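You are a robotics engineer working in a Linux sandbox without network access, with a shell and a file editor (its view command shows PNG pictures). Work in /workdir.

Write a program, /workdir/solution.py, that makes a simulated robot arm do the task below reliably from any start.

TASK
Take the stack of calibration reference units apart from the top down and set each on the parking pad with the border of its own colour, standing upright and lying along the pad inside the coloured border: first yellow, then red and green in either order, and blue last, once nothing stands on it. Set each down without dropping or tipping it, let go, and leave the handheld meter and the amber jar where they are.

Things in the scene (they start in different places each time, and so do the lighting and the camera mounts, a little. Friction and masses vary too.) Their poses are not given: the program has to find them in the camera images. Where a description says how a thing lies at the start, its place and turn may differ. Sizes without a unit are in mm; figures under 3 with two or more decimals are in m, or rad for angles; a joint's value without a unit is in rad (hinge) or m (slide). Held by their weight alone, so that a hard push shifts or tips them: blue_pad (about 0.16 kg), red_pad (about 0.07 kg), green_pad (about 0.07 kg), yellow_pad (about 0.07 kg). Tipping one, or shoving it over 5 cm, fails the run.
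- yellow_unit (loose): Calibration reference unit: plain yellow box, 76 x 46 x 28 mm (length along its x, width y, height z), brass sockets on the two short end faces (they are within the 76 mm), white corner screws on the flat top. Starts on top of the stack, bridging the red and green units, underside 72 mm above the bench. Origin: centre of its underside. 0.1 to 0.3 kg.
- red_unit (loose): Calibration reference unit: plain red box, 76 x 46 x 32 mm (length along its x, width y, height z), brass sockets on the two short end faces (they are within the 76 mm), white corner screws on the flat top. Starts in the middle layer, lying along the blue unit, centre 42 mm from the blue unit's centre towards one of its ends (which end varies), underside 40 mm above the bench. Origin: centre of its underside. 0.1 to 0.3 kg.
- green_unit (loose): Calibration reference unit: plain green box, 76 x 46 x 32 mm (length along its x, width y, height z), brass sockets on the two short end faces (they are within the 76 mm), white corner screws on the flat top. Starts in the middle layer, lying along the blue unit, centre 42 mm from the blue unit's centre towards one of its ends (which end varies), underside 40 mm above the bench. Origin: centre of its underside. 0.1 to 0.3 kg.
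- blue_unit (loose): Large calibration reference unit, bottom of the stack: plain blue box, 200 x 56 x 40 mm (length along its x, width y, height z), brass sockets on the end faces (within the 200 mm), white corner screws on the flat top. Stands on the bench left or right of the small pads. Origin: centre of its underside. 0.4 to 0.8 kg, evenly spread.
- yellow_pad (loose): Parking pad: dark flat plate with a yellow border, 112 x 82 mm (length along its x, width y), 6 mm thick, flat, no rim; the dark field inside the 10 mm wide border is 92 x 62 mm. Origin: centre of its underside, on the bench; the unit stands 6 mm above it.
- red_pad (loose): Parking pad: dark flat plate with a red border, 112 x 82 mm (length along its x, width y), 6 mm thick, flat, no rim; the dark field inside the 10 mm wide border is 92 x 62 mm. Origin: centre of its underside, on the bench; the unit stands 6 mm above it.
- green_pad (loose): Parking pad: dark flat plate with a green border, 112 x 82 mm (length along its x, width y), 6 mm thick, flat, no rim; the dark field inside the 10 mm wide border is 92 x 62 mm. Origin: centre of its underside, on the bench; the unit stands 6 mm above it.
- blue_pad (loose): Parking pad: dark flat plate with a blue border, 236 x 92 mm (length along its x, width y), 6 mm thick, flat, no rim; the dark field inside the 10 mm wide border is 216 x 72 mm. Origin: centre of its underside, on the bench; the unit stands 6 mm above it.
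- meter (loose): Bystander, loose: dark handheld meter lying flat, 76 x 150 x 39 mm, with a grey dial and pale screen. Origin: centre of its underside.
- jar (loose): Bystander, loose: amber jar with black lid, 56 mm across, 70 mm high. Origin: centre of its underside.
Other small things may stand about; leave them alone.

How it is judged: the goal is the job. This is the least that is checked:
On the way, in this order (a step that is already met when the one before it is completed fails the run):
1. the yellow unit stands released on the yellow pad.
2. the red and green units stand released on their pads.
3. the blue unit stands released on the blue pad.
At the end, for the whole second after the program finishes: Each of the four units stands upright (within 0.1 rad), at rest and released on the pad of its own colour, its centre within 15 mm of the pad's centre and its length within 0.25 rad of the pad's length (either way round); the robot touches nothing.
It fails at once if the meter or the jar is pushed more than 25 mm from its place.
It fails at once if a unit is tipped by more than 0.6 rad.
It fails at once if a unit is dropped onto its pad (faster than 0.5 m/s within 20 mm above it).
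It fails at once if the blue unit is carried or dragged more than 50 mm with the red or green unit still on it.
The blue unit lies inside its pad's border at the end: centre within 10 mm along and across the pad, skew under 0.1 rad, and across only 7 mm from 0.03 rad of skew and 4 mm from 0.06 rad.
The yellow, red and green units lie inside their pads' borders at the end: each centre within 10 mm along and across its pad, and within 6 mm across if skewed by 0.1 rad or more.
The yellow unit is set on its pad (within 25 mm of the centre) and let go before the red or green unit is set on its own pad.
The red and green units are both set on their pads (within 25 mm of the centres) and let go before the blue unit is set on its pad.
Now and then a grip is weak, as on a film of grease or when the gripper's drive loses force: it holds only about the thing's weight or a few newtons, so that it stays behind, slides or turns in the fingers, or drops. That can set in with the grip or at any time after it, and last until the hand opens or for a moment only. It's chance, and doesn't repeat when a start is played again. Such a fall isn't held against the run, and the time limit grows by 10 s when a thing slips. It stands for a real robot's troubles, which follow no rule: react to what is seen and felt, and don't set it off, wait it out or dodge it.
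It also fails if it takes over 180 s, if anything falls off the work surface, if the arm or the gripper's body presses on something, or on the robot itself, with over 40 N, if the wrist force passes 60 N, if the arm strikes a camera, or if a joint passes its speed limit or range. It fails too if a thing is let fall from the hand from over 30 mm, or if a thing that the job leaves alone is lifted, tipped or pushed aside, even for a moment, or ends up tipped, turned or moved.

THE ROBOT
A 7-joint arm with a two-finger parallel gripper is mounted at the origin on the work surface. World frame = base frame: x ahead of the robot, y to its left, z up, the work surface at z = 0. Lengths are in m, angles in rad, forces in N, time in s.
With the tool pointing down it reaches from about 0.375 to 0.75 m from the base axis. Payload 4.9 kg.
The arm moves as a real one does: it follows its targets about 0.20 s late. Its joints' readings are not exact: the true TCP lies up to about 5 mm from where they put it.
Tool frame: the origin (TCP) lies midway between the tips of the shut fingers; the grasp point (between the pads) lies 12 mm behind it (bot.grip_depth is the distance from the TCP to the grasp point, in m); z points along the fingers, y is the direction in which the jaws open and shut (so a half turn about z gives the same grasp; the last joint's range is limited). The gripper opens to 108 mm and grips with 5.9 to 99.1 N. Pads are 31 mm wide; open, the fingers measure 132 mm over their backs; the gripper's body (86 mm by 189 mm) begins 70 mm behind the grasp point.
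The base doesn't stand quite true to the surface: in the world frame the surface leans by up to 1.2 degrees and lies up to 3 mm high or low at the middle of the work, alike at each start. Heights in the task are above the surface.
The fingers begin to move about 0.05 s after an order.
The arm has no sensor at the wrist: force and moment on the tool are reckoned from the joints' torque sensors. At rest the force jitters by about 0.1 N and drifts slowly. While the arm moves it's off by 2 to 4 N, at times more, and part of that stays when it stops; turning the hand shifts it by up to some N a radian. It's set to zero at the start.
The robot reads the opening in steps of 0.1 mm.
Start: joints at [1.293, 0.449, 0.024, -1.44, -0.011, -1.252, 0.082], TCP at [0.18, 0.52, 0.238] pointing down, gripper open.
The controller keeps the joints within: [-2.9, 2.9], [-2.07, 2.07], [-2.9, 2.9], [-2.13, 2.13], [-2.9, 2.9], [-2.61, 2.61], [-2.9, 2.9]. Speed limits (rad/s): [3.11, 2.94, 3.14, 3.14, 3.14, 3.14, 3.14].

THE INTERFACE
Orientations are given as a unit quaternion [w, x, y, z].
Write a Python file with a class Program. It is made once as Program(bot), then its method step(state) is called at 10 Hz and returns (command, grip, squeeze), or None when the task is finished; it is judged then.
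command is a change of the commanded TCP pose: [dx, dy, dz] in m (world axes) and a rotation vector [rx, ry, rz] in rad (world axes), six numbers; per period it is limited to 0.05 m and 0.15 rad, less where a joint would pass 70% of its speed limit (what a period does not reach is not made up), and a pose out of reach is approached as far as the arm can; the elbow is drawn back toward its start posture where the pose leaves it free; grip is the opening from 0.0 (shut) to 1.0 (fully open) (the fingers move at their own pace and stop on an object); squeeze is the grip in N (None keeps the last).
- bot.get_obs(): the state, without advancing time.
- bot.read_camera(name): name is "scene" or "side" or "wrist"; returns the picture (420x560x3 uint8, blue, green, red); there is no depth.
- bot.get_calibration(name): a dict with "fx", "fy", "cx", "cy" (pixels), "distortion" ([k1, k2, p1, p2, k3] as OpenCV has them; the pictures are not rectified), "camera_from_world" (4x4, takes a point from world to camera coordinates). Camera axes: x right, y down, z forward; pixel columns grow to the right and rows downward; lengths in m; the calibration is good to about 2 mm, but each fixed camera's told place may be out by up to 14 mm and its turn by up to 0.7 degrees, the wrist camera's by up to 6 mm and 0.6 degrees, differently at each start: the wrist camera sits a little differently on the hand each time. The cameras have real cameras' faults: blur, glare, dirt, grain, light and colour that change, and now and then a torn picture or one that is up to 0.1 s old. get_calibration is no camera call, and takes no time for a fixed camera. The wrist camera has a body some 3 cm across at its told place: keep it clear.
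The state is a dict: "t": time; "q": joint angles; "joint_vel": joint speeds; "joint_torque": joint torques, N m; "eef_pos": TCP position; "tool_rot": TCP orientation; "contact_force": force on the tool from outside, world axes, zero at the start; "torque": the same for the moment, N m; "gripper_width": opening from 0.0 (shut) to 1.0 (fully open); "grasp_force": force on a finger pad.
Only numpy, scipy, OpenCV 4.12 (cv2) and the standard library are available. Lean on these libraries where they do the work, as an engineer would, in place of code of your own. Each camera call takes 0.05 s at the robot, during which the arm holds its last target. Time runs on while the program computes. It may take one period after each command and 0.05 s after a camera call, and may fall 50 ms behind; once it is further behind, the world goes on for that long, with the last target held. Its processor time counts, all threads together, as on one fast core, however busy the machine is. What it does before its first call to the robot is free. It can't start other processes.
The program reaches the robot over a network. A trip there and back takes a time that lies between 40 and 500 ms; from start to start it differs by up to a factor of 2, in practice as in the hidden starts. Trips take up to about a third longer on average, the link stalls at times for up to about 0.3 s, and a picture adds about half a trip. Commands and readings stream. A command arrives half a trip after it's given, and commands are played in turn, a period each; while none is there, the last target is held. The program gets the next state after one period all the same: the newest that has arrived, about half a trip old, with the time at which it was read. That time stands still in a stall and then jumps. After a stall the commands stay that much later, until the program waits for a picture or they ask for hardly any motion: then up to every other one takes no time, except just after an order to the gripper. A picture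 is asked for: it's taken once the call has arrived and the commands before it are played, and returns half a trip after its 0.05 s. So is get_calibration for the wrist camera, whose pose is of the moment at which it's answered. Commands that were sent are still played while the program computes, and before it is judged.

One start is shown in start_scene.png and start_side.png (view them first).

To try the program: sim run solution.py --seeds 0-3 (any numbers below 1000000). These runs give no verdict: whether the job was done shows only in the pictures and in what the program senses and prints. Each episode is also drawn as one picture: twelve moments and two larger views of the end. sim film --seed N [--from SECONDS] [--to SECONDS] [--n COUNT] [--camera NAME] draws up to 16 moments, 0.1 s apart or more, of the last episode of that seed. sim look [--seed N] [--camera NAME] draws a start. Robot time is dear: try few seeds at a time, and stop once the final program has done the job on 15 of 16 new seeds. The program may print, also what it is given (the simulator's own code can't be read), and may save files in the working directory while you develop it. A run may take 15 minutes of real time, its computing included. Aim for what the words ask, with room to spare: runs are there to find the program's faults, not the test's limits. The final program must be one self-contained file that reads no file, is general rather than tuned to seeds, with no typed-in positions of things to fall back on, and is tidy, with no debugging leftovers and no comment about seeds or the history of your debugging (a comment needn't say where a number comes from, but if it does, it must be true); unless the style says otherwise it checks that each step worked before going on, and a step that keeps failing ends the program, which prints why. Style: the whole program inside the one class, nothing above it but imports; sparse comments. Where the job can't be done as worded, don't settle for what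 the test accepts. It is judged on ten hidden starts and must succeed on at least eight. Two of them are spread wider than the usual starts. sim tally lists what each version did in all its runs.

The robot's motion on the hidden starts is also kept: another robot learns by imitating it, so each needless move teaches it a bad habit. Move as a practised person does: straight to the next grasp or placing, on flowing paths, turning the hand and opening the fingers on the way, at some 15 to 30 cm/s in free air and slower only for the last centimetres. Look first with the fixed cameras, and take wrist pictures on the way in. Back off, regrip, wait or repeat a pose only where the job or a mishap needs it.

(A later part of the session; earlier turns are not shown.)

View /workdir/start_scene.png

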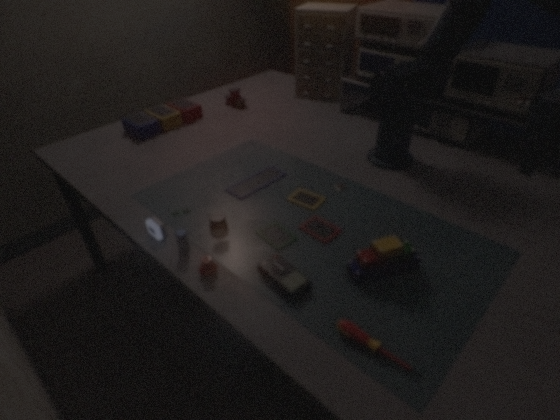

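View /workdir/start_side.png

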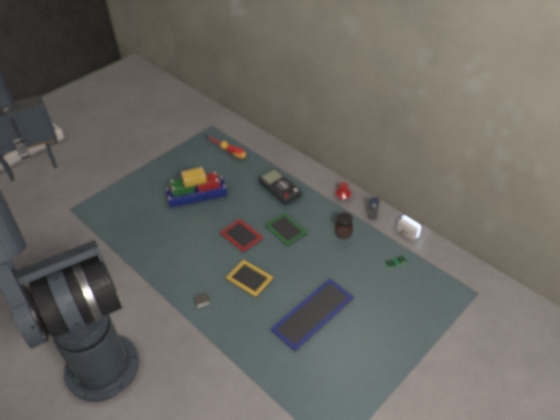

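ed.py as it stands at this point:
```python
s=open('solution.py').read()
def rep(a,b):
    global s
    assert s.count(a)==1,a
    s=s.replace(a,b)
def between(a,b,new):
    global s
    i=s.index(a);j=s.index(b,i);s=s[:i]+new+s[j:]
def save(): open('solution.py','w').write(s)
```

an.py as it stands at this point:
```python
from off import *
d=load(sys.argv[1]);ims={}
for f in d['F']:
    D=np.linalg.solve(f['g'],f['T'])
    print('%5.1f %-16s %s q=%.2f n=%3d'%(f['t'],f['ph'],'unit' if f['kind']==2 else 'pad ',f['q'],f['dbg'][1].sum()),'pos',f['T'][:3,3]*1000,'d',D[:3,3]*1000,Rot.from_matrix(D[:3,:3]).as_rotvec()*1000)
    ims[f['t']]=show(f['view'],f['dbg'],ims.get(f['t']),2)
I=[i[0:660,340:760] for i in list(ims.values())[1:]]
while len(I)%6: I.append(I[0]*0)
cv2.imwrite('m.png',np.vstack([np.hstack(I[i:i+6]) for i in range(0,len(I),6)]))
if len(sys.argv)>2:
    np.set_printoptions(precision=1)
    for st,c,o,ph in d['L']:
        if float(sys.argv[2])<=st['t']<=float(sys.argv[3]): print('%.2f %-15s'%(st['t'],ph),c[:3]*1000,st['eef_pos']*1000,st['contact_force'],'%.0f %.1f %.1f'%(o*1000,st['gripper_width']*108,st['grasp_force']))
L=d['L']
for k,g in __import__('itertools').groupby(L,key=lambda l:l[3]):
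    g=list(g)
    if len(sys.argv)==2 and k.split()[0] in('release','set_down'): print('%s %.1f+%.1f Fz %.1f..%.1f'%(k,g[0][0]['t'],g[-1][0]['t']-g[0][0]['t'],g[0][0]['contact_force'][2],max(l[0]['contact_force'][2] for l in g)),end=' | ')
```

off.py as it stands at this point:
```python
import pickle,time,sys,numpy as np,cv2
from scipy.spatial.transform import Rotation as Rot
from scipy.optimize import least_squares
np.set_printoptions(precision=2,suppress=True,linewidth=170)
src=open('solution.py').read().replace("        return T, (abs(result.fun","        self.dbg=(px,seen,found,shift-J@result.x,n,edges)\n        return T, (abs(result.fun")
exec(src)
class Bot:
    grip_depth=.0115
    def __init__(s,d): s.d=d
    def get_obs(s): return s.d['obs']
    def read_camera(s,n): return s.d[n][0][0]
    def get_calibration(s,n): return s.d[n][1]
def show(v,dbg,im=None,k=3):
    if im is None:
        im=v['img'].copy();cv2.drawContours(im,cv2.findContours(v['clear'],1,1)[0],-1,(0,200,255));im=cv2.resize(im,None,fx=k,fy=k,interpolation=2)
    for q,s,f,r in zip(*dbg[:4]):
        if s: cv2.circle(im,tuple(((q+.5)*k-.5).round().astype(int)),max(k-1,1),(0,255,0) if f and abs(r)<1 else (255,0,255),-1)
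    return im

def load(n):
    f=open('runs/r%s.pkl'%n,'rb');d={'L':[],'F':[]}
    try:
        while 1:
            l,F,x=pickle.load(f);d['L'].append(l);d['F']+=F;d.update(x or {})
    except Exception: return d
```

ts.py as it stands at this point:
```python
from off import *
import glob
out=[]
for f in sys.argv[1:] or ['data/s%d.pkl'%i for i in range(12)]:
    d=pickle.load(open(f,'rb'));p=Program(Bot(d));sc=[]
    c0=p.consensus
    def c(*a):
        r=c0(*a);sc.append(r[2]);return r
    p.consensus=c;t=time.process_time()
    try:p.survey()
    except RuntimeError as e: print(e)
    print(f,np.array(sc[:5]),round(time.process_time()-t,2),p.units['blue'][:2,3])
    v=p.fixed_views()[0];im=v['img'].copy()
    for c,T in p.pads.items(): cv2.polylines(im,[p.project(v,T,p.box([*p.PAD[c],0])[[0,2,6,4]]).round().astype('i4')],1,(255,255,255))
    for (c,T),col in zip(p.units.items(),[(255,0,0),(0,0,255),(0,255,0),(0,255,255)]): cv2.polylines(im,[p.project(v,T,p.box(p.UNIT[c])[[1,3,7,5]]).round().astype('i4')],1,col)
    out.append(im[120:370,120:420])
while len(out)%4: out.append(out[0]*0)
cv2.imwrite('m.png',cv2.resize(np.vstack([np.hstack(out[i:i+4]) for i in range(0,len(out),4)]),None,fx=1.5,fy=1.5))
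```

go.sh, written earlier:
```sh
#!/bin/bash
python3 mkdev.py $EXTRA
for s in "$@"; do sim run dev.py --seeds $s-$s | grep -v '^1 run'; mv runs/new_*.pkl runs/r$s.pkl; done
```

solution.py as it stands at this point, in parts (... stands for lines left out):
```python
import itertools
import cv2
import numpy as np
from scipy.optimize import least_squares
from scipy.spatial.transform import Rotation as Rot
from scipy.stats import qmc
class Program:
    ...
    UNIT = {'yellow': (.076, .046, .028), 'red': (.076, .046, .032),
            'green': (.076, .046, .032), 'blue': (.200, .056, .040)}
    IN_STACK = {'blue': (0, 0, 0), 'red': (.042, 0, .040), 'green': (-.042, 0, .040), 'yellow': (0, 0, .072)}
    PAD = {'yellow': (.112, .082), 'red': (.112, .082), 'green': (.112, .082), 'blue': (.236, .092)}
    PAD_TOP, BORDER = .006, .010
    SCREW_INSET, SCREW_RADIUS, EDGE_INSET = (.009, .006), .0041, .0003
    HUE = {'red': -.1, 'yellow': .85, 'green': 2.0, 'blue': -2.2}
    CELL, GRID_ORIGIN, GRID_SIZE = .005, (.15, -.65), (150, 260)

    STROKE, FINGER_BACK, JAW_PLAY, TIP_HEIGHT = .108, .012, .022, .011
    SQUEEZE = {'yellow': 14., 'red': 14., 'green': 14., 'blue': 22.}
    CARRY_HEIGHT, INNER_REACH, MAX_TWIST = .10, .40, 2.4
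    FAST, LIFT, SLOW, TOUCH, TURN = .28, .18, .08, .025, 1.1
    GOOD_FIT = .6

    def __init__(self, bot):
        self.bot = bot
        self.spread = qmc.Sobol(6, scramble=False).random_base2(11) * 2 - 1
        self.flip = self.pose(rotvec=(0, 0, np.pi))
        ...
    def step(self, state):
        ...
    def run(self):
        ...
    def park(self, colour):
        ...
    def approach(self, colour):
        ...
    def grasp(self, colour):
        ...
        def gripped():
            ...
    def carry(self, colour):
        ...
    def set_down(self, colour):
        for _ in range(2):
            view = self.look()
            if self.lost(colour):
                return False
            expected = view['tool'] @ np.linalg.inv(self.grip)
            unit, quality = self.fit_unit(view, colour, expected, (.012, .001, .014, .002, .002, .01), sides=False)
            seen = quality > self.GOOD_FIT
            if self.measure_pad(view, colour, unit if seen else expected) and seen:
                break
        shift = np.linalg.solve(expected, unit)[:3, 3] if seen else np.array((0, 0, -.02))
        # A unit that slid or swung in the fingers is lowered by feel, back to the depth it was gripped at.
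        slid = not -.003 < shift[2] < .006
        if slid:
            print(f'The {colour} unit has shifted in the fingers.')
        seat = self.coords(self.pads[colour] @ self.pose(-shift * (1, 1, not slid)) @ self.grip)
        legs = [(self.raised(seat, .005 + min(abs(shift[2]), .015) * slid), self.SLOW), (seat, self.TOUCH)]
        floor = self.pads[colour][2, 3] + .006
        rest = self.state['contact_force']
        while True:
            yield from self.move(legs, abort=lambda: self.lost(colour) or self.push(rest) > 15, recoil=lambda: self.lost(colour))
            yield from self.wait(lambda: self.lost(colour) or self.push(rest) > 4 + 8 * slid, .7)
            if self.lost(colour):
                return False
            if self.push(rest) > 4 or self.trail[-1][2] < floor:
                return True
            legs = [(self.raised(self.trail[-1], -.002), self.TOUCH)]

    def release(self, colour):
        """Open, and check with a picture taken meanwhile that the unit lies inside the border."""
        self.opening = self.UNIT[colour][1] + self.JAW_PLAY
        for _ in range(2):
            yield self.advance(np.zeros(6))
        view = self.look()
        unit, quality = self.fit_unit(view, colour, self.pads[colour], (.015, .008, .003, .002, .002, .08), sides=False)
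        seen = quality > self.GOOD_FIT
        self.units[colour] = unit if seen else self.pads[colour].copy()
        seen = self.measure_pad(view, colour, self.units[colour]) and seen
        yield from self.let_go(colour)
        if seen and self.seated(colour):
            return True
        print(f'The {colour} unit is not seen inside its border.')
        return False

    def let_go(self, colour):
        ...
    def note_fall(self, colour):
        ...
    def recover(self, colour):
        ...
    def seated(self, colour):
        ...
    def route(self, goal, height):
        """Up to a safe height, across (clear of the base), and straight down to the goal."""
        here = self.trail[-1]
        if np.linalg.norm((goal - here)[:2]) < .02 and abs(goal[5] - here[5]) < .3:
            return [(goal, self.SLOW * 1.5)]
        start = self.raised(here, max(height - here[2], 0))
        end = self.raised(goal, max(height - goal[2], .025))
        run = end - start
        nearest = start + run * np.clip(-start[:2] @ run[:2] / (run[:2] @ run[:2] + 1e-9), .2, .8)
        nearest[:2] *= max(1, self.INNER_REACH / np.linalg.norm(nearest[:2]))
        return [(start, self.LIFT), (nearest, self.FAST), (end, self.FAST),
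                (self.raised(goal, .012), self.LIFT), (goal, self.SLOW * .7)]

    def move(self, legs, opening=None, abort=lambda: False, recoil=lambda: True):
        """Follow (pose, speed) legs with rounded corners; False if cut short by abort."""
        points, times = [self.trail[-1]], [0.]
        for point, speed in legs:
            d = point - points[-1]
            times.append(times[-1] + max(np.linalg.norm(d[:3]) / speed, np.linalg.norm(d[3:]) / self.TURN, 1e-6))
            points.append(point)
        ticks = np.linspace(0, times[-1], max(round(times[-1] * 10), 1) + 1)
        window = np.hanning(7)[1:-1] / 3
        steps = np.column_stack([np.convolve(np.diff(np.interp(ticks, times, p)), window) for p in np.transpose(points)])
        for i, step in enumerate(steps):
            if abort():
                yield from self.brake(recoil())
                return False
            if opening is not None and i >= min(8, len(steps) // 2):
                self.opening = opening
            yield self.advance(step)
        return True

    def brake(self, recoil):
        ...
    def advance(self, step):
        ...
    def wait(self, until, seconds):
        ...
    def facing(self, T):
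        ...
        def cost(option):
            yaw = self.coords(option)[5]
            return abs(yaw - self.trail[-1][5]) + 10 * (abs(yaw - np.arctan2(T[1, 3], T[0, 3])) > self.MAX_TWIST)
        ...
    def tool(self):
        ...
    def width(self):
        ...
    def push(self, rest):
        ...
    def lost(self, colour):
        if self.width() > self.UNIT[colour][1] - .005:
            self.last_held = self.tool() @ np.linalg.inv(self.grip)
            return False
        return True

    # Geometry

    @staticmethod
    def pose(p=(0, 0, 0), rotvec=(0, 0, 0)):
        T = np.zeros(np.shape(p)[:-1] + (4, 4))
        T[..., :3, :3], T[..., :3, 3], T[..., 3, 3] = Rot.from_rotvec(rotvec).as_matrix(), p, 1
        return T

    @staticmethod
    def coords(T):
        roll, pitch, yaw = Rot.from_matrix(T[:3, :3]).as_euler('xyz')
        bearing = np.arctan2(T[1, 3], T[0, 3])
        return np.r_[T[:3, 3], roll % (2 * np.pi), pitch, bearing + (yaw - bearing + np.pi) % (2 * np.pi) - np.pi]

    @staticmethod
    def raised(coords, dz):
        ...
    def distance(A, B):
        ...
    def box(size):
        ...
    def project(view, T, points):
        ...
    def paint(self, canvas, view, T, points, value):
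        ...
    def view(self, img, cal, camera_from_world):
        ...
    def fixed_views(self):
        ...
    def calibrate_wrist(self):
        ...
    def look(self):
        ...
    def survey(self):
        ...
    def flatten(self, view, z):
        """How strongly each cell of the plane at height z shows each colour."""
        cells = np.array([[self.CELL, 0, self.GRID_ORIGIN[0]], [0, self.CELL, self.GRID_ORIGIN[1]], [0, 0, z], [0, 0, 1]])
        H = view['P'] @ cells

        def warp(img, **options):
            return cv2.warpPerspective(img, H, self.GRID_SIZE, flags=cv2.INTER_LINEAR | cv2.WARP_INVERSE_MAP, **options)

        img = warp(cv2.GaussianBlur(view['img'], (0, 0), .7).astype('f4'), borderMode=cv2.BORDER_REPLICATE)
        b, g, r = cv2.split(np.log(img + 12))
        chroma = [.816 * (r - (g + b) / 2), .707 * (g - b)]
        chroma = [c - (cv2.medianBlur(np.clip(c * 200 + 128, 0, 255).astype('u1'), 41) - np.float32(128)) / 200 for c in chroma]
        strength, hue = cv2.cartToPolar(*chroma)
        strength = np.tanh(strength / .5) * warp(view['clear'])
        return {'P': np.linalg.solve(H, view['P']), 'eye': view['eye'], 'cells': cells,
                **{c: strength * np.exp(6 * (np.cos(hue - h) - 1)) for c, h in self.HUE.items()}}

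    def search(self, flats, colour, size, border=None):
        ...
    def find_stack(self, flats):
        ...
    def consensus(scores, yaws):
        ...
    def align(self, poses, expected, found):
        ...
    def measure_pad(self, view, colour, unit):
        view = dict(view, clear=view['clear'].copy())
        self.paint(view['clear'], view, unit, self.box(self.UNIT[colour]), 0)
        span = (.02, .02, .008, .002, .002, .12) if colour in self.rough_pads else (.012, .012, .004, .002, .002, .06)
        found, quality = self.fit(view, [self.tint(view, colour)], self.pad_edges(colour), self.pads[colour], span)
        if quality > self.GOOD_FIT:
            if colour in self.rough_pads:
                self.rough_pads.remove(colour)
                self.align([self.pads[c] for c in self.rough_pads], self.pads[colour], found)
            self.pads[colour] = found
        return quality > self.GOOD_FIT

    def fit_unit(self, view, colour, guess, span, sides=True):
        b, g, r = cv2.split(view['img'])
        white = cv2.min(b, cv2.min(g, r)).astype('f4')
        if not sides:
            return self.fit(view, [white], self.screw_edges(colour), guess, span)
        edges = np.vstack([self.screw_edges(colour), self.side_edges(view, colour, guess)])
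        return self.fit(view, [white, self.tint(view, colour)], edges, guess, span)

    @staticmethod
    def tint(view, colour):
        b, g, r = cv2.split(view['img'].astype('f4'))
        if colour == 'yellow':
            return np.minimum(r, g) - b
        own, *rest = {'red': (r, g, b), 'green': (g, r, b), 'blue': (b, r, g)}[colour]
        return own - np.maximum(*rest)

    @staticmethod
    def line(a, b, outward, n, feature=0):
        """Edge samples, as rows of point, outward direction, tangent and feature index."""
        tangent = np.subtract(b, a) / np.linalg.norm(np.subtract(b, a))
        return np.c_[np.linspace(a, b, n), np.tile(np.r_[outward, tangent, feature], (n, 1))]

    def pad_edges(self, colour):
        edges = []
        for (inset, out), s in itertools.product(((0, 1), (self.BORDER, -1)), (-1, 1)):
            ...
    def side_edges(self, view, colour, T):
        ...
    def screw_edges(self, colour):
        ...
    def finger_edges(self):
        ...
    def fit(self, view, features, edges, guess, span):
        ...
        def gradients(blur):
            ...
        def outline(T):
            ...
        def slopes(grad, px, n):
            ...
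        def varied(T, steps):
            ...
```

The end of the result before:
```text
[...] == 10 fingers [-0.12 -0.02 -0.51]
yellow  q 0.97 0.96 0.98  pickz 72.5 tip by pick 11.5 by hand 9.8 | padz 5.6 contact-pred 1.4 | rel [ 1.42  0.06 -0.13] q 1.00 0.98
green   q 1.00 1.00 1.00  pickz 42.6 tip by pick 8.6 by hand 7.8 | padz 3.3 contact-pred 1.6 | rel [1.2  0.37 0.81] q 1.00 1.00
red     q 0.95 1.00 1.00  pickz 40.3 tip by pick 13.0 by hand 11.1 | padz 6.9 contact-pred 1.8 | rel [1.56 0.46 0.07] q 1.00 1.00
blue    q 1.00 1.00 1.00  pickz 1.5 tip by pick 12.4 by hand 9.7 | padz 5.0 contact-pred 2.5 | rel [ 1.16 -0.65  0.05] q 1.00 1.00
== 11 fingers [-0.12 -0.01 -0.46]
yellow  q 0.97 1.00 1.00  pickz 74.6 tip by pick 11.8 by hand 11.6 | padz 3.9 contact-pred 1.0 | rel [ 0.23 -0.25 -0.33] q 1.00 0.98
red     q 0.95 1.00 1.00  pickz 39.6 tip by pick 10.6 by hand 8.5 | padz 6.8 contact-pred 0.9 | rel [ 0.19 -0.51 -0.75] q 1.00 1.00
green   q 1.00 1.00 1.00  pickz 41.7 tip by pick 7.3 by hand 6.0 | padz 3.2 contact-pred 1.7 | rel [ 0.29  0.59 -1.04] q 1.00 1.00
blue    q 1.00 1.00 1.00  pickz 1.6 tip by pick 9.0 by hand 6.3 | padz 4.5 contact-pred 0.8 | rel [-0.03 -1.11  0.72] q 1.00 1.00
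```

```bash
cd /workdir; python3 - <<'E'
from ed import *
between("        floor = self.pads","    def release",'''        floor = self.raised(seat, self.pads[colour][2, 3] + .004 - seat[2])
        rest = self.state['contact_force']
        for path, enough in ((legs, 15), ([(floor, self.CREEP)], 4)):
            yield from self.move(path, lambda: self.lost(colour) or self.push(rest) > enough, lambda: self.lost(colour))
            yield from self.wait(lambda: self.lost(colour) or self.push(rest) > 4 + 8 * slid, .6)
            if self.lost(colour) or self.push(rest) > 4 or floor[2] > seat[2]:
                break
        return not self.lost(colour)

''')
rep("(seat, self.TOUCH)]","(self.raised(seat, .0005), self.TOUCH)]")
rep("SLOW, TOUCH, TURN = .28, .18, .08, .025, 1.1","SLOW, TOUCH, CREEP, TURN = .28, .18, .08, .025, .006, 1.1")
rep("def move(self, legs, opening=None, abort=lambda: False, recoil=lambda: True):","def move(self, legs, abort=lambda: False, recoil=lambda: True, opening=None):")
rep("            return abs(yaw - self.trail[-1][5]) + 10 * (abs(yaw - np.arctan2(T[1, 3], T[0, 3])) > self.MAX_TWIST)",
"            twist = abs(yaw - np.arctan2(T[1, 3], T[0, 3]))\n            return abs(yaw - self.trail[-1][5]) + .3 * twist + 10 * (twist > self.MAX_TWIST)")
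rep(".10, .40, 2.4",".10, .40, 2.55")
rep("slid = not -.003 < shift[2] < .006","slid = not -.003 < shift[2] < .007")
save()
E
cat > inj.py <<'E'
_step=Program.step
def step(s,st):
    r=_step(s,st)
    if not hasattr(s,'todo'): s.todo={'yellow':11,'red':12,'green':14,'blue':17};s.k=0;s.op=0
    if r is None: return r
    s.k=s.k+1 if s.ph.startswith('carry') else 0
    c=s.ph.split()[-1]
    if s.k and s.todo.get(c)==s.k: del s.todo[c];s.op=1;print('  inject drop',c,'%.1f'%st['t'])
    if s.op: s.op-=1;r=(r[0],(s.UNIT[c][1]+.012)/.108,r[2])
    return r
Program.step=step
E
EXTRA=inj.py ./go.sh 0 6; python3 an.py 6 | grep -v set_down
```

```text
seed 0: stopped at 16.30 s: the force at the wrist passed 60 N (16.3 s, 0.58 s of it while the program computed)
  peaks (forces smoothed over 0.04 s; joint_speed as a share of its limit): {'wrist_N': 61.91, 'joint_speed': 0.23}
  printed:
      inject drop yellow 7.5
    The yellow unit slipped out of the fingers.
seed 0 drawn, picture: /workdir/pics/film_26_0.png
seed 6: ran (80.25 s, 1.52 s of it while the program computed)
  peaks (forces smoothed over 0.04 s; joint_speed as a share of its limit): {'wrist_N': 27.72, 'joint_speed': 0.44}
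  printed:
      inject drop yellow 6.6
    The yellow unit slipped out of the fingers.
    The yellow unit slipped out of the fingers.
      19.8 yellow rel mm [-0.1  0.3 -0.3] skew 0.004 True
      inject drop red 25.2
    The red unit slipped out of the fingers.
      35.1 red rel mm [ 1.3  0.2 -0.9] skew 0.000 True
      inject drop green 41.0
    The green unit slipped out of the fingers.
      50.4 green rel mm [1.1 0.2 0.3] skew -0.002 True
      inject drop blue 56.5
    The blue unit slipped out of the fingers.
      67.5 blue rel mm [ 0.1 -2.5 -0.7] skew -0.003 True
      75.7 yellow rel mm [-0.3  0.5  0.2] skew 0.010 True
    All four units are parked.
seed 6 drawn, picture: /workdir/pics/film_27_6.png
  0.0                  pad  q=1.00 n= 82 pos [-1.59  1.88 -6.63] d [-1.59  1.88 -6.63] [ 0.28 -0.02 -8.37]
  4.1 approach yellow  unit q=0.93 n= 72 pos [583.22 327.28  75.12] d [ -7.77 -11.83   3.12] [  0.08  -0.06 -30.92]
  9.1 recover yellow   unit q=1.00 n= 88 pos [488.97 124.18   6.26] d [ 5.3  -2.63  6.26] [-21.69 -71.98  -1.23]
  9.1 recover yellow   unit q=1.00 n= 88 pos [488.95 124.02   6.57] d [ 0.17 -0.07  0.3 ] [-2.73 -4.2   0.15]
  9.1 recover yellow   unit q=1.00 n= 88 pos [489.2  123.99   6.65] d [  5.53  -2.49 -28.35] [-16.29 -80.03  -8.26]
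  9.1 recover yellow   unit q=1.00 n= 88 pos [489.   123.96   6.7 ] d [-0.03 -0.2   0.05] [-7.41  2.05  0.23]
  9.1 recover yellow   unit q=0.99 n= 88 pos [489.99 125.51  -0.92] d [  3.84  -5.52 -70.92] [ 46.26 -68.7  152.27]
  9.1 recover yellow   unit q=0.99 n= 88 pos [489.96 124.67   5.92] d [1.3  0.02 6.76] [-22.89   5.83  10.44]
 10.8 recover yellow   unit q=0.98 n= 88 pos [488.8  125.04   0.71] d [-1.47  0.28 -5.76] [45.53 58.67 -3.49]
 14.4 approach yellow  unit q=0.98 n= 88 pos [489.23 125.26   1.53] d [-0.08  0.49  0.81] [ 0.07 -0.04 -1.62]
 19.8 release yellow   unit q=0.96 n= 24 pos [460.91   9.79   5.37] d [ 0.29 -0.09  1.21] [ 0.   -0.01  0.18]
 19.8 release yellow   pad  q=1.00 n= 67 pos [460.62   9.72   5.67] d [ 0.37 -0.38  1.52] [-0.13  0.11 -3.61]
 22.6 approach red     unit q=0.98 n= 88 pos [539.55 336.2   41.23] d [-2.51  2.22  1.23] [  0.08  -0.1  -71.55]
 27.7 recover red      unit q=0.99 n= 88 pos [498.34 110.89  -1.28] d [-1.57 -1.04 -1.28] [-37.88 -13.8  -19.76]
 27.7 recover red      unit q=1.00 n= 88 pos [498.34 110.86  -1.29] d [ 0.02 -0.02 -0.01] [-0.62 -0.68 -0.09]
 27.7 recover red      unit q=1.00 n= 88 pos [498.52 110.63  -0.85] d [ -3.59  -5.44 -35.85] [-38.64 -22.54 -12.78]
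 27.7 recover red      unit q=1.00 n= 88 pos [498.39 110.81  -1.18] d [-0.22 -0.02 -0.33] [ 0.21  5.87 -0.41]
 27.7 recover red      unit q=0.89 n= 88 pos [497.6  111.34  -2.74] d [ -6.88 -10.4  -72.74] [-49.5   -6.25 -10.49]
 27.7 recover red      unit q=1.00 n= 88 pos [498.21 111.02  -1.54] d [0.57 0.35 1.21] [10.9  -3.08  5.84]
 29.3 recover red      unit q=1.00 n= 88 pos [500.42 110.48  -0.58] d [1.3  1.65 0.76] [73.27 14.37 -2.77]
 35.1 release red      unit q=1.00 n= 24 pos [ 522.06 -139.34    4.59] d [ 0.89 -0.21  0.53] [-0.01 -0.   -0.69]
 35.1 release red      pad  q=0.92 n= 65 pos [ 521.74 -138.1     5.45] d [-0.37 -0.45  1.39] [-0.09  0.09 -0.87]
 38.2 approach green   unit q=1.00 n= 88 pos [624.79 322.64  43.35] d [-0.2   1.7   3.35] [  0.15   0.01 -70.99]
 43.5 recover green    unit q=1.00 n= 88 pos [633.92  59.44   2.99] d [ 0.37 -1.16  2.99] [ 20.14 -42.17 -89.52]
 43.5 recover green    unit q=1.00 n= 88 pos [633.97  59.38   3.09] d [0.06 0.05 0.09] [ 1.64 -1.62 -0.1 ]
 43.5 recover green    unit q=1.00 n= 88 pos [633.99  58.94   3.44] d [ -4.04  -0.5  -31.56] [ 21.48 -56.54 -48.3 ]
 43.5 recover green    unit q=1.00 n= 88 pos [633.99  59.24   3.3 ] d [-0.3   0.03 -0.13] [ 1.03  9.17 -0.47]
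 43.5 recover green    unit q=1.00 n= 88 pos [633.93  59.15   2.97] d [  0.79  -1.11 -67.03] [ 22.49 -50.69  30.16]
 43.5 recover green    unit q=1.00 n= 88 pos [633.98  59.31   3.18] d [-0.14  0.06  0.22] [ 1.79  6.   -0.62]
 45.2 recover green    unit q=0.98 n= 88 pos [633.86  58.93   1.74] d [ 0.39 -0.19 -1.36] [12.83 30.55 -1.11]
 50.4 release green    unit q=1.00 n= 24 pos [671.39 -69.67   7.7 ] d [ 0.79 -0.26  1.2 ] [-0.02 -0.01 -1.31]
 50.4 release green    pad  q=1.00 n= 59 pos [671.36 -68.53   7.37] d [-0.33 -0.43  0.87] [0.01 0.05 1.02]
 53.3 approach blue    unit q=1.00 n= 54 pos [582.31 329.35   1.88] d [-1.21  1.91  1.88] [  0.01   0.12 -40.76]
 59.2 recover blue     unit q=0.98 n= 88 pos [553.52  44.88   3.42] d [-1.38 -0.54  3.42] [-6.32 39.21  5.65]
 59.2 recover blue     unit q=0.98 n= 88 pos [553.51  44.87   3.42] d [-0.   -0.01 -0.  ] [-0.3  0.1  0. ]
 59.2 recover blue     unit q=0.74 n= 84 pos [548.72  47.08  24.46] d [-16.19  -2.68 -10.54] [  0.49 209.98  -0.88]
 59.2 recover blue     unit q=0.73 n= 84 pos [548.63  46.92  24.49] d [-0.05 -0.18  0.02] [-5.18  2.87 -0.39]
 59.2 recover blue     unit q=0.77 n= 88 pos [553.69  46.24   5.23] d [ -0.19  -3.98 -64.77] [26.26 37.15 -3.37]
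 59.2 recover blue     unit q=0.98 n= 88 pos [553.56  44.99   3.46] d [ 0.3  -1.28 -1.73] [-29.41   1.71   0.43]
 61.1 recover blue     unit q=0.96 n= 55 pos [553.82  45.6    4.76] d [0.03 0.77 1.35] [28.82 10.44  0.1 ]
 67.5 release blue     unit q=1.00 n= 24 pos [ 509.17 -277.75    5.05] d [-0.04 -1.64 -0.92] [-0.01  0.03 -1.58]
 67.5 release blue     pad  q=1.00 n= 45 pos [ 509.38 -275.29    5.75] d [-0.16  0.82 -0.22] [ 0.02 -0.09  1.6 ]
 70.3 approach yellow  unit q=0.95 n= 88 pos [458.27  -1.49   6.28] d [11.37 -2.24  0.91] [  -0.02    0.08 -154.83]
 70.3 approach yellow  pad  q=0.99 n=115 pos [460.04   9.04   5.74] d [ 0.71 -0.55  0.06] [-0.01 -0.   -5.24]
 75.7 release yellow   unit q=1.00 n= 24 pos [460.62   9.43   5.73] d [ 0.22  0.17 -0.92] [-0.    0.01  5.  ]
 75.7 release yellow   pad  q=0.97 n= 59 pos [460.1    9.12   5.53] d [ 0.55 -0.34 -1.12] [-0.12  0.07 -4.81]
 78.0 approach green   unit q=1.00 n= 88 pos [673.03 -69.92   8.51] d [0.05 1.66 0.81] [ 0.07 -0.03  4.84]
 78.0 approach green   pad  q=0.98 n=121 pos [673.14 -68.93   8.01] d [0.19 1.82 0.64] [-0.02  0.44 13.99]
```

```bash
cd /workdir; python3 an.py 0 7 17; sim film --seed 0 --from 7.5 --to 16.3 --n 12 --camera side
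```

View /workdir/m.png

```text
  0.0                  pad  q=0.96 n= 82 pos [-4.37  1.63 -3.91] d [-4.37  1.63 -3.91] [  0.43  -0.01 -12.19]
  5.0 approach yellow  unit q=0.91 n= 66 pos [634.7  144.23  74.15] d [ 0.   -0.    2.15] [  0.02   0.09 -38.69]
 10.4 recover yellow   unit q=0.34 n= 88 pos [777.68 150.73  -5.22] d [ 6.81  6.32 -5.22] [ 240.51 -294.71  169.88]
 10.4 recover yellow   unit q=0.31 n= 88 pos [777.3  151.14  -4.17] d [0.8  0.42 0.77] [-18.53  -3.2   -0.48]
 10.4 recover yellow   unit q=0.85 n= 88 pos [638.33 184.71  44.97] d [9.76 1.34 9.97] [-60.86   0.73 -29.34]
 10.4 recover yellow   unit q=0.77 n= 88 pos [638.33 184.09  44.69] d [-0.62  0.02 -0.28] [ 2.57 23.07 -4.1 ]
 10.4 recover yellow   unit q=0.81 n= 88 pos [640.16 184.    44.2 ] d [  4.59  -9.91 -25.8 ] [-117.72   20.19   60.27]
 10.4 recover yellow   unit q=0.77 n= 88 pos [640.33 183.9   43.97] d [-0.09 -0.14 -0.25] [-4.07  2.69 -0.4 ]
 12.1 recover yellow   unit q=0.76 n= 88 pos [639.24 186.63  46.18] d [ 2.5  -0.99  1.49] [ 37.74 -20.43   3.93]
 15.6 set_down yellow  unit q=1.00 n= 24 pos [539.59 147.8   36.88] d [-1.59 -1.97  2.79] [ 0.16  0.01 15.46]
 15.6 set_down yellow  pad  q=0.78 n= 60 pos [533.87 149.56   6.33] d [0.02 1.05 0.33] [ -0.04  -0.09 -22.51]
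7.07 carry yellow    [545.1 148.9 100.7] [632.1 143.   89.1] [-2.2  0.9 -3.6] 0 46.2 14.0
7.17 carry yellow    [536.9 149.3  87.3] [625.4 143.2  95.8] [-0.1  1.3 -1.5] 0 46.2 14.0
7.27 carry yellow    [534.9 149.4  71. ] [612.  144.  102.5] [ 0.1  1.7 -1.2] 0 46.2 14.0
7.37 carry yellow    [534.9 149.4  56.8] [592.8 145.3 106.6] [-1.1  1.  -1.1] 0 46.2 14.0
7.47 carry yellow    [534.9 149.4  47.3] [571.8 146.8 106.7] [-0.2  0.5 -2.3] 0 46.2 14.0
7.57 carry yellow    [534.9 149.4  42.4] [554.6 148.  101.6] [-2.3  1.2 -1.1] 0 46.2 14.0
7.67 carry yellow    [534.9 149.4  40.5] [543.9 148.8  91. ] [-1.7  1.9 -1.8] 0 46.2 14.0
7.77 carry yellow    [534.9 149.4  40. ] [538.8 149.   77.5] [-0.8  1.6 -2.4] 0 46.4 2.2
7.87 recover yellow  [535.3 148.4  40.9] [536.6 148.8  63.8] [-0.9  0.9 -0.1] 68 54.6 0.0
8.38 recover yellow  [535.4 148.5  45. ] [535.4 148.5  39.9] [-2.5 -0.2  0.7] 68 1.0 0.0
8.47 recover yellow  [535.6 148.5  53.2] [535.3 148.5  39.6] [-2.3 -0.1  0.7] 68 0.4 0.0
8.57 recover yellow  [535.9 148.5  64.5] [535.3 148.5  39.4] [-2.3  0.3  0.6] 68 0.9 0.0
8.68 recover yellow  [536.1 148.6  76.8] [535.2 148.5  39.4] [-2.3  0.1  0.5] 68 10.6 0.0
8.78 recover yellow  [536.4 148.6  89.2] [534.5 148.2  39.7] [-1.5  0.3 -0.6] 68 23.5 0.0
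8.87 recover yellow  [536.7 148.7 101.5] [534.  148.1  42.6] [-2.   0.9 -1. ] 68 35.6 0.0
8.97 recover yellow  [536.9 148.7 113.8] [534.7 148.4  50.7] [-1.7 -1.4 -0.9] 68 50.0 0.0
9.07 recover yellow  [537.2 148.7 126.1] [535.3 148.7  60.2] [-3.1 -1.4 -0.7] 108 62.1 0.0
9.18 recover yellow  [537.5 148.8 138.4] [535.9 148.9  73. ] [-1.4  1.4  0.1] 108 67.3 0.0
9.28 recover yellow  [537.8 148.8 150.7] [536.3 148.9  85.2] [-2.1  1.   0.9] 108 67.9 0.0
9.38 recover yellow  [538.  148.9 163.1] [536.6 148.9  97.2] [-1.2  0.9 -1.9] 108 68.1 0.0
9.47 recover yellow  [538.3 148.9 175.4] [536.9 148.9 109.4] [-0.3 -1.1 -1.9] 108 77.2 0.0
9.57 recover yellow  [538.5 149.  186.7] [537.1 148.9 121.5] [-3.4  0.8 -0.3] 108 89.9 0.0
9.68 recover yellow  [538.7 149.  194.9] [537.4 148.9 133.8] [-2.3 -1.7 -0.1] 108 103.0 0.0
9.78 recover yellow  [538.8 149.  199. ] [537.7 148.9 146.1] [-2.1 -0.8 -1.1] 108 107.5 0.0
9.88 recover yellow  [538.8 149.  200. ] [537.9 149.  158.4] [-1.9 -0.2 -0.3] 108 107.9 0.0
9.97 recover yellow  [540.6 149.8 197.5] [538.2 149.1 170.5] [-2.7 -1.4 -0.3] 108 108.1 0.0
10.66 recover yellow  [548.4 152.6 192.7] [538.5 149.  198.8] [-1.3  0.5 -0.7] 108 108.1 0.0
10.77 recover yellow  [564.1 158.1 183. ] [538.5 149.  199. ] [-1.7  0.8 -0.4] 108 108.1 0.0
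10.87 recover yellow  [585.6 165.8 169.8] [538.6 149.  199.1] [-1.9  0.9  0. ] 108 108.1 0.0
10.97 recover yellow  [607.6 173.6 155.1] [539.1 149.2 199.4] [-1.5  1.  -0.8] 108 108.1 0.0
11.07 recover yellow  [624.5 179.6 140.8] [541.7 150.  198.7] [-3.1  0.2 -0.8] 68 108.1 0.0
11.17 recover yellow  [634.  183.  128.5] [549.3 152.6 194.6] [-3.5 -0.5 -1.8] 68 108.1 0.0
11.27 recover yellow  [637.3 184.2 119.8] [563.1 157.5 186.1] [-4.7  0.3 -0.3] 68 108.1 0.0
11.37 recover yellow  [637.7 184.3 115.1] [581.3 164.1 174. ] [-3.  -0.7  0.7] 68 107.8 0.0
11.47 recover yellow  [637.7 184.3 113.1] [600.7 171.2 159.8] [-3.2  0.6 -1.9] 68 98.8 0.0
11.57 recover yellow  [637.7 184.3 112.7] [616.9 177.2 145.1] [-1.1  1.  -2.6] 68 86.1 0.0
11.67 grasp yellow    [638.1 184.2 113.7] [627.6 181.2 132.1] [-1.3  0.5 -2.3] 68 73.0 0.0
12.18 grasp yellow    [638.1 184.5 109.8] [638.2 184.3 114.5] [-1.4  0.2 -2. ] 68 67.9 0.0
12.28 grasp yellow    [638.2 185.1 102.1] [638.1 184.5 114. ] [-2.4  1.  -1.5] 68 67.9 0.0
12.38 grasp yellow    [638.4 185.8  92. ] [637.9 184.5 113.6] [-2.5  1.2 -0.6] 68 67.9 0.0
12.47 grasp yellow    [638.5 186.4  81.9] [637.8 184.5 113.3] [-2.2  1.2 -1. ] 68 67.9 0.0
12.57 grasp yellow    [638.7 186.6  73. ] [637.6 184.4 112. ] [-1.6  1.6 -0.3] 68 67.9 0.0
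12.67 grasp yellow    [638.8 186.7  65.6] [637.4 184.6 108.7] [-1.9  0.7 -1.3] 68 67.9 0.0
12.78 grasp yellow    [638.9 186.7  60.4] [637.7 185.4 101.7] [-0.6  2.5 -0.6] 68 67.9 0.0
12.88 grasp yellow    [639.  186.7  57.8] [637.9 185.8  92.6] [-2.3 -0.8 -0.2] 68 67.9 0.0
12.97 grasp yellow    [639.  186.7  57.2] [638.  186.1  82.8] [-0.7 -0.9 -0.5] 68 67.9 0.0
13.07 grasp yellow    [639.  186.7  57.2] [638.6 186.5  74.2] [-0.9  1.3  0.5] 0 67.9 0.0
13.18 grasp yellow    [639.  186.7  57.2] [638.8 186.7  67. ] [-2.8  1.1 -0.4] 0 67.9 0.0
13.28 grasp yellow    [639.  186.7  57.2] [638.6 186.9  61.5] [-3.  -1.8 -1.9] 0 67.9 0.0
13.38 grasp yellow    [639.  186.7  57.2] [638.5 187.1  58.2] [-4.   0.2 -0.6] 0 67.8 0.0
13.47 grasp yellow    [639.  186.7  57.2] [638.6 187.3  56.8] [-5.   0.9 -0.5] 0 58.8 0.0
13.57 carry yellow    [639.  186.7  58.7] [638.7 187.2  56.3] [-4.4  1.3  0.4] 0 46.1 7.8
13.68 carry yellow    [639.  186.7  64.9] [638.8 187.   56.3] [-4.7  0.8  1.6] 0 46.2 14.0
13.78 carry yellow    [638.8 186.6  77.1] [638.9 186.9  56.3] [-4.3  1.4  4.2] 0 46.2 14.0
13.88 carry yellow    [635.9 185.5  92.1] [638.9 186.8  56.3] [-4.3  1.6  5.6] 0 46.2 14.0
13.97 carry yellow    [625.9 182.  103.9] [639.  186.9  56.3] [-3.8  1.6  4.8] 0 46.2 14.0
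14.07 carry yellow    [607.2 175.3 109.6] [638.  186.5  56.6] [-3.8  0.7 -3.5] 0 46.2 14.0
14.18 carry yellow    [582.7 166.5 110.6] [637.2 186.1  61.4] [-2.7  0.4 -2.9] 0 46.2 14.0
14.28 carry yellow    [559.6 158.3 107.8] [637.2 186.   72.3] [-2.5  0.3 -4.1] 0 46.2 14.0
14.38 carry yellow    [543.8 152.6 100. ] [634.9 185.8  85.9] [-1.3  0.5 -2.3] 0 46.2 14.0
14.47 carry yellow    [536.6 150.   86.5] [626.3 182.9  97.5] [-0.1  0.7 -2.4] 0 46.2 14.0
14.57 carry yellow    [534.9 149.4  70.5] [610.  176.8 104.7] [-0.6  0.9 -2.2] 0 46.2 14.0
14.68 carry yellow    [534.9 149.4  56.5] [589.4 169.3 107.9] [-0.9  2.3 -3.4] 0 46.2 14.0
14.78 carry yellow    [534.9 149.4  47.2] [568.7 161.8 107.1] [-1.5  1.5 -2. ] 0 46.2 14.0
14.88 carry yellow    [534.9 149.4  42.4] [552.7 156.  101.3] [-1.4 -0.9 -1.7] 0 46.2 14.0
14.97 carry yellow    [534.9 149.4  40.5] [542.9 152.6  90.5] [-3.   0.8 -2.4] 0 46.2 14.0
15.07 carry yellow    [534.9 149.4  40. ] [538.4 151.1  77. ] [-2.6 -0.9 -1.2] 0 46.2 14.0
15.18 set_down yellow [537.6 149.6  42.1] [536.2 150.3  63.3] [-2.3 -0.3 -2.4] 0 46.2 14.0
15.68 set_down yellow [537.  149.8  39.6] [538.  149.6  42.8] [-0.5 -1.8 30.1] 0 48.9 15.4
15.78 set_down yellow [535.8 150.2  34.6] [538.1 149.5  42.8] [-0.6 -1.6 29.7] 0 48.9 15.4
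15.88 set_down yellow [534.3 150.7  28.2] [538.1 149.5  42.8] [-0.9 -1.5 30.2] 0 48.9 15.4
15.97 set_down yellow [533.  151.1  22.3] [538.2 149.5  42.7] [-0.8 -1.1 30.9] 0 49.1 15.5
16.08 set_down yellow [532.3 151.3  18.3] [538.1 149.6  42. ] [-0.3 -0.7 29.3] 0 49.5 15.5
picture: /workdir/pics/part_0_0.png
```

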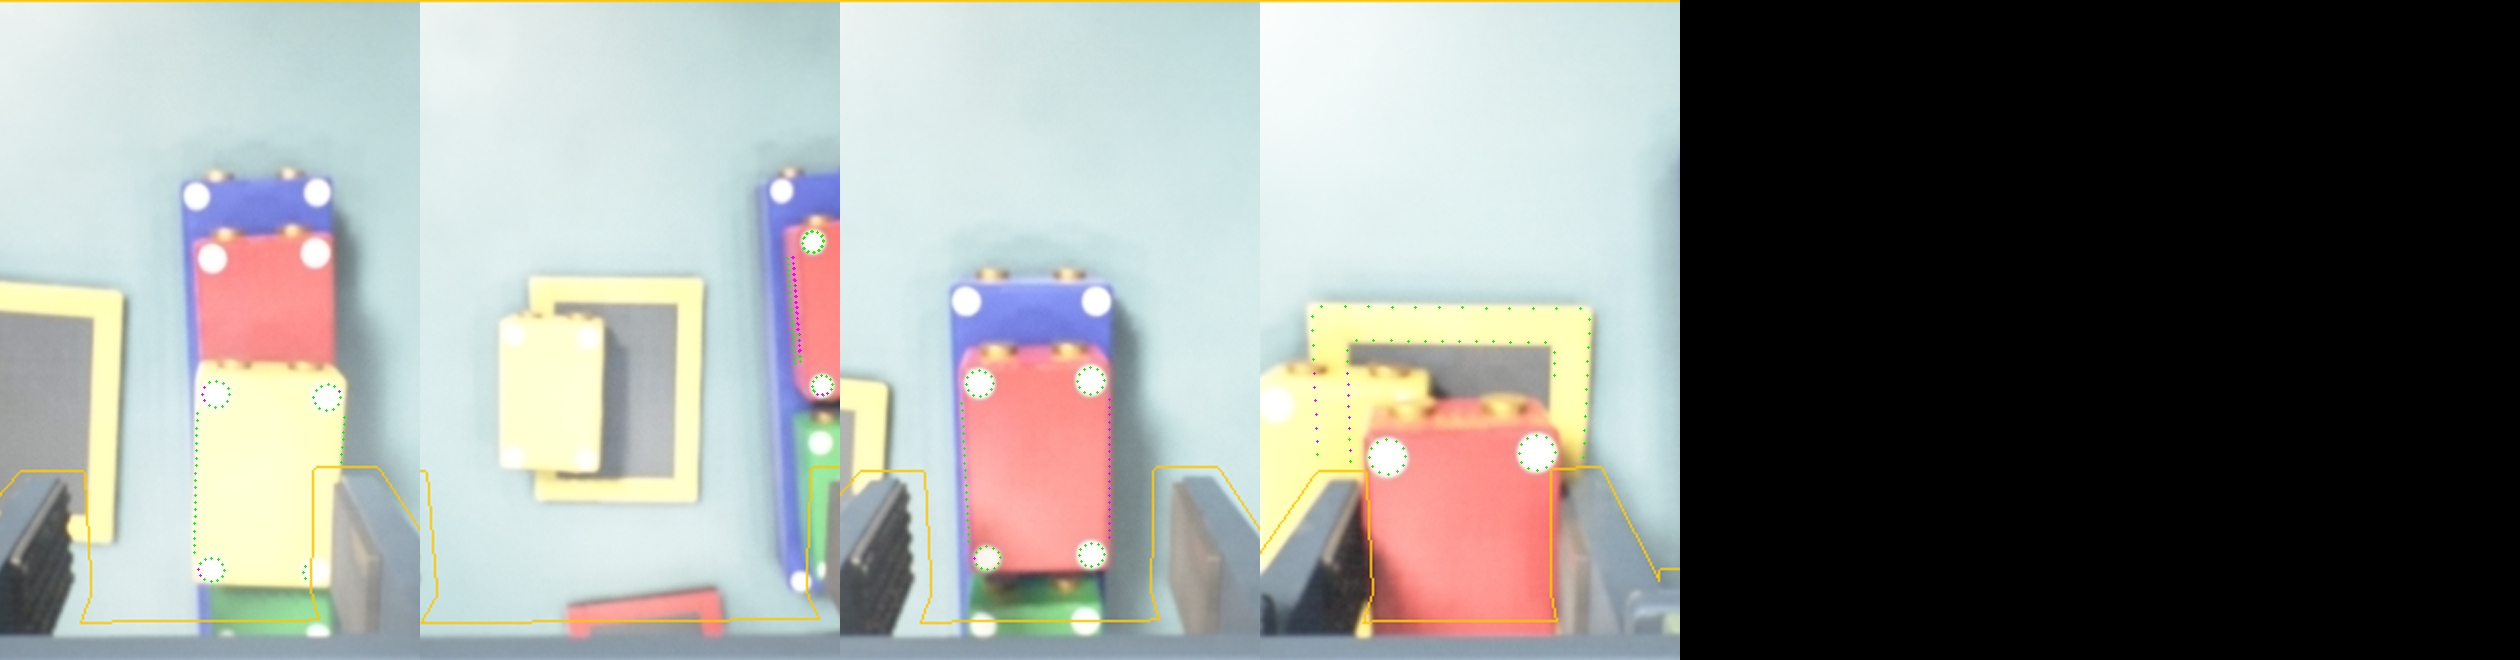

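```bash
cd /workdir; python3 - <<'E'
from ed import *
rep("""        return {'P': np.linalg.solve(H, view['P']), 'eye': view['eye'], 'cells': cells,
                **{c: strength * np.exp(6 * (np.cos(hue - h) - 1)) for c, h in self.HUE.items()}}
""","""        likeness = {c: np.exp(6 * (np.cos(hue - h) - 1)) for c, h in self.HUE.items()}
        best = np.max(list(likeness.values()), 0)
        return {'P': np.linalg.solve(H, view['P']), 'eye': view['eye'], 'cells': cells,
                **{c: strength * like * (like == best) for c, like in likeness.items()}}
""")
between("    def fit_unit(","    @staticmethod\n    def line",'''    def fit_unit(self, view, colour, guess, span, sides=True):
        features, edges = [np.minimum.reduce(cv2.split(view['img'])).astype('f4')], self.screw_edges(colour)
        if sides:
            features.append(self.tint(view['img'], colour))
            edges = np.vstack([edges, self.side_edges(view, colour, guess)])
        unit, quality = self.fit(view, features, edges, guess, span)
        top = np.zeros_like(view['clear'])
        self.paint(top, view, unit, self.box(self.UNIT[colour])[1::2], 1)
        mean = np.array(cv2.mean(view['img'], top & view['clear'])[:3])
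        return unit, quality * (max(self.UNIT, key=lambda c: self.tint(mean, c)) == colour)

    @staticmethod
    def tint(img, colour):
        b, g, r = (img[..., i].astype('f4') for i in range(3))
        if colour == 'yellow':
            return np.minimum(r, g) - b
        own, *rest = {'red': (r, g, b), 'green': (g, r, b), 'blue': (b, r, g)}[colour]
        return own - np.maximum(*rest)

''')
rep("[self.tint(view, colour)]","[self.tint(view['img'], colour)]")
rep("""            expected = view['tool']""","""            if self.state['contact_force'][2] > 15:
                yield from self.move([(self.raised(self.trail[-1], .05), self.LIFT)])
                raise RuntimeError(f'something stands on the {colour} pad')
            expected = view['tool']""")
rep("""            return [(goal, self.SLOW * 1.5)]
""","""            ease = (here - goal) * .012 / max(np.linalg.norm((here - goal)[:3]), .012)
            return [(goal + ease, self.LIFT), (goal, self.ARRIVE)]
""")
rep("(goal, self.SLOW * .7)]","(goal, self.ARRIVE)]")
rep("SLOW, TOUCH, CREEP, TURN = .28, .18, .08,","SLOW, ARRIVE, TOUCH, CREEP, TURN = .28, .18, .08, .055,")
save()
E
sed -i "s/p.tint(v,c)/p.tint(v['img'],c)/" rp.py
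cat > tr.py <<'E'
from off import *
# replay: unit search + fit on every hover/recover picture, colour margins, hues
for sd in sys.argv[1:]:
  d=load(sd);p=Program(Bot(d));last=None;o=[]
  for f in d['F'][1:]:
    ph,c=f['ph'].split();v=f['view']
    if f['kind']!=2: continue
    top=np.zeros_like(v['clear']);p.paint(top,v,f['T'],p.box(p.UNIT[c])[1::2],1);m=np.array(cv2.mean(v['img'],top&v['clear'])[:3]);t={k:float(p.tint(m,k)) for k in p.UNIT}
    o.append('%s%.0f/%.0f'%(c[0],t[c],max(t[k] for k in t if k!=c)))
    if ph=='recover' and v['tool'][2,3]>.18 and f['t']!=last:
        last=f['t'];size=p.UNIT[c]
        for sup in (0,.035,.07):
            top,sc=p.search([p.flatten(v,sup+size[2])],c,size);u=p.facing(top@p.pose((0,0,-size[2])))
            for span in ((.015,.012,.02,.2,.3,.15),(.005,.005,.01,.15,.15,.05)): u,q=p.fit_unit(v,c,u,span)
            print('   ',c,sup,round(sc,2),u[:3,3]*1000,u[:3,2],round(q,2))
  print(sd,' '.join(dict.fromkeys(o)))
E
python3 tr.py 0 6 3 4 5 7 8 10 11; python3 ts.py
```

```text
    yellow 0 0.53 [504.08 160.17  19.38] [-0.   -0.08  1.  ] 0.94
    yellow 0.035 0.47 [504.13 160.29  19.65] [-0.01 -0.08  1.  ] 0.94
    yellow 0.07 0.42 [504.13 160.31  19.68] [-0.01 -0.08  1.  ] 0.94
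0 y42/1 y10/4 y1/94 y1/93 y3/80 y9/93
    yellow 0 0.78 [488.93 124.03   6.54] [0.   0.08 1.  ] 1.0
    yellow 0.035 0.74 [488.96 123.97   6.68] [0.   0.08 1.  ] 1.0
    yellow 0.07 0.67 [488.95 123.96   6.69] [0.   0.08 1.  ] 1.0
    red 0 0.8 [498.32 110.89  -1.33] [0.03 0.03 1.  ] 1.0
    red 0.035 0.78 [498.33 110.87  -1.3 ] [0.03 0.03 1.  ] 1.0
    red 0.07 0.71 [498.33 110.86  -1.33] [0.03 0.03 1.  ] 1.0
    green 0 0.74 [633.94  59.41   3.05] [-0.03  0.04  1.  ] 1.0
    green 0.035 0.7 [633.94  59.32   3.18] [-0.03  0.04  1.  ] 1.0
    green 0.07 0.64 [633.87  59.38   3.06] [-0.02  0.04  1.  ] 1.0
    blue 0 0.8 [553.52  44.87   3.42] [ 0.04 -0.01  1.  ] 0.98
    blue 0.035 0.75 [548.63  46.92  24.49] [ 0.2  -0.06  0.98] 0.73
    blue 0.07 0.67 [554.07  46.41   3.73] [ 0.02 -0.04  1.  ] 0.97
6 y51/15 y80/16 y82/17 y75/20 y73/21 y66/23 y68/22 r67/-6 r85/-2 r70/-0 r76/0 r73/0 g38/-9 g42/-7 g40/-5 g38/-3 b73/-73 b58/-58 b52/-52 b69/-69 b54/-54 b57/-57 y79/17 y67/20 y65/23 g48/-3
3 y77/24 y78/28 y80/29 r89/-1 r95/2 r100/2 g35/-6 g40/1 g44/1 b71/-71 b79/-79 b78/-78
4 y93/16 y77/20 y77/21 r96/3 r79/6 r79/5 g43/-0 g32/4 b70/-70 b60/-60 b61/-61
5 y73/27 y68/27 y72/26 g37/-1 g33/4 g34/5 r87/-0 r69/4 r74/4 b57/-57 b42/-42
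7 y65/7 y72/9 r79/-8 r85/-4 r88/-4 g38/-24 g36/-13 g36/-14 b90/-90 b83/-83 b84/-84
8 y73/16 y69/15 y69/12 r97/-2 r97/3 r89/2 g48/-9 g49/-4 g58/-2 b79/-79 b55/-55 b54/-54
10 y86/11 y89/20 y90/18 g45/2 g50/2 g54/3 r70/1 r104/5 r107/5 b55/-55 b59/-59 b60/-60
11 y82/11 y72/19 y74/19 r97/2 r78/4 r82/4 g51/-5 g38/1 g37/1 b76/-76 b50/-50
data/s0.pkl [0.66 0.38 0.38 0.55 0.57] 0.84 [0.61 0.14]
data/s1.pkl [0.77 0.45 0.39 0.54 0.5 ] 0.83 [ 0.56 -0.21]
data/s2.pkl [0.8  0.43 0.47 0.54 0.44] 0.86 [0.51 0.37]
data/s3.pkl [0.78 0.45 0.43 0.43 0.43] 0.87 [ 0.42 -0.23]
data/s4.pkl [0.72 0.44 0.44 0.48 0.44] 0.87 [0.44 0.37]
data/s5.pkl [0.8  0.42 0.4  0.54 0.52] 0.84 [ 0.57 -0.32]
data/s6.pkl [0.81 0.42 0.39 0.53 0.44] 0.93 [0.6  0.34]
data/s7.pkl [0.62 0.45 0.46 0.55 0.52] 0.8 [ 0.56 -0.15]
data/s8.pkl [0.75 0.46 0.43 0.52 0.31] 0.82 [0.5  0.29]
data/s9.pkl [0.76 0.43 0.39 0.59 0.52] 0.74 [ 0.58 -0.25]
data/s10.pkl [0.77 0.44 0.44 0.47 0.45] 0.87 [0.51 0.33]
data/s11.pkl [0.52 0.44 0.43 0.38 0.37] 0.88 [0.61 0.17]
```

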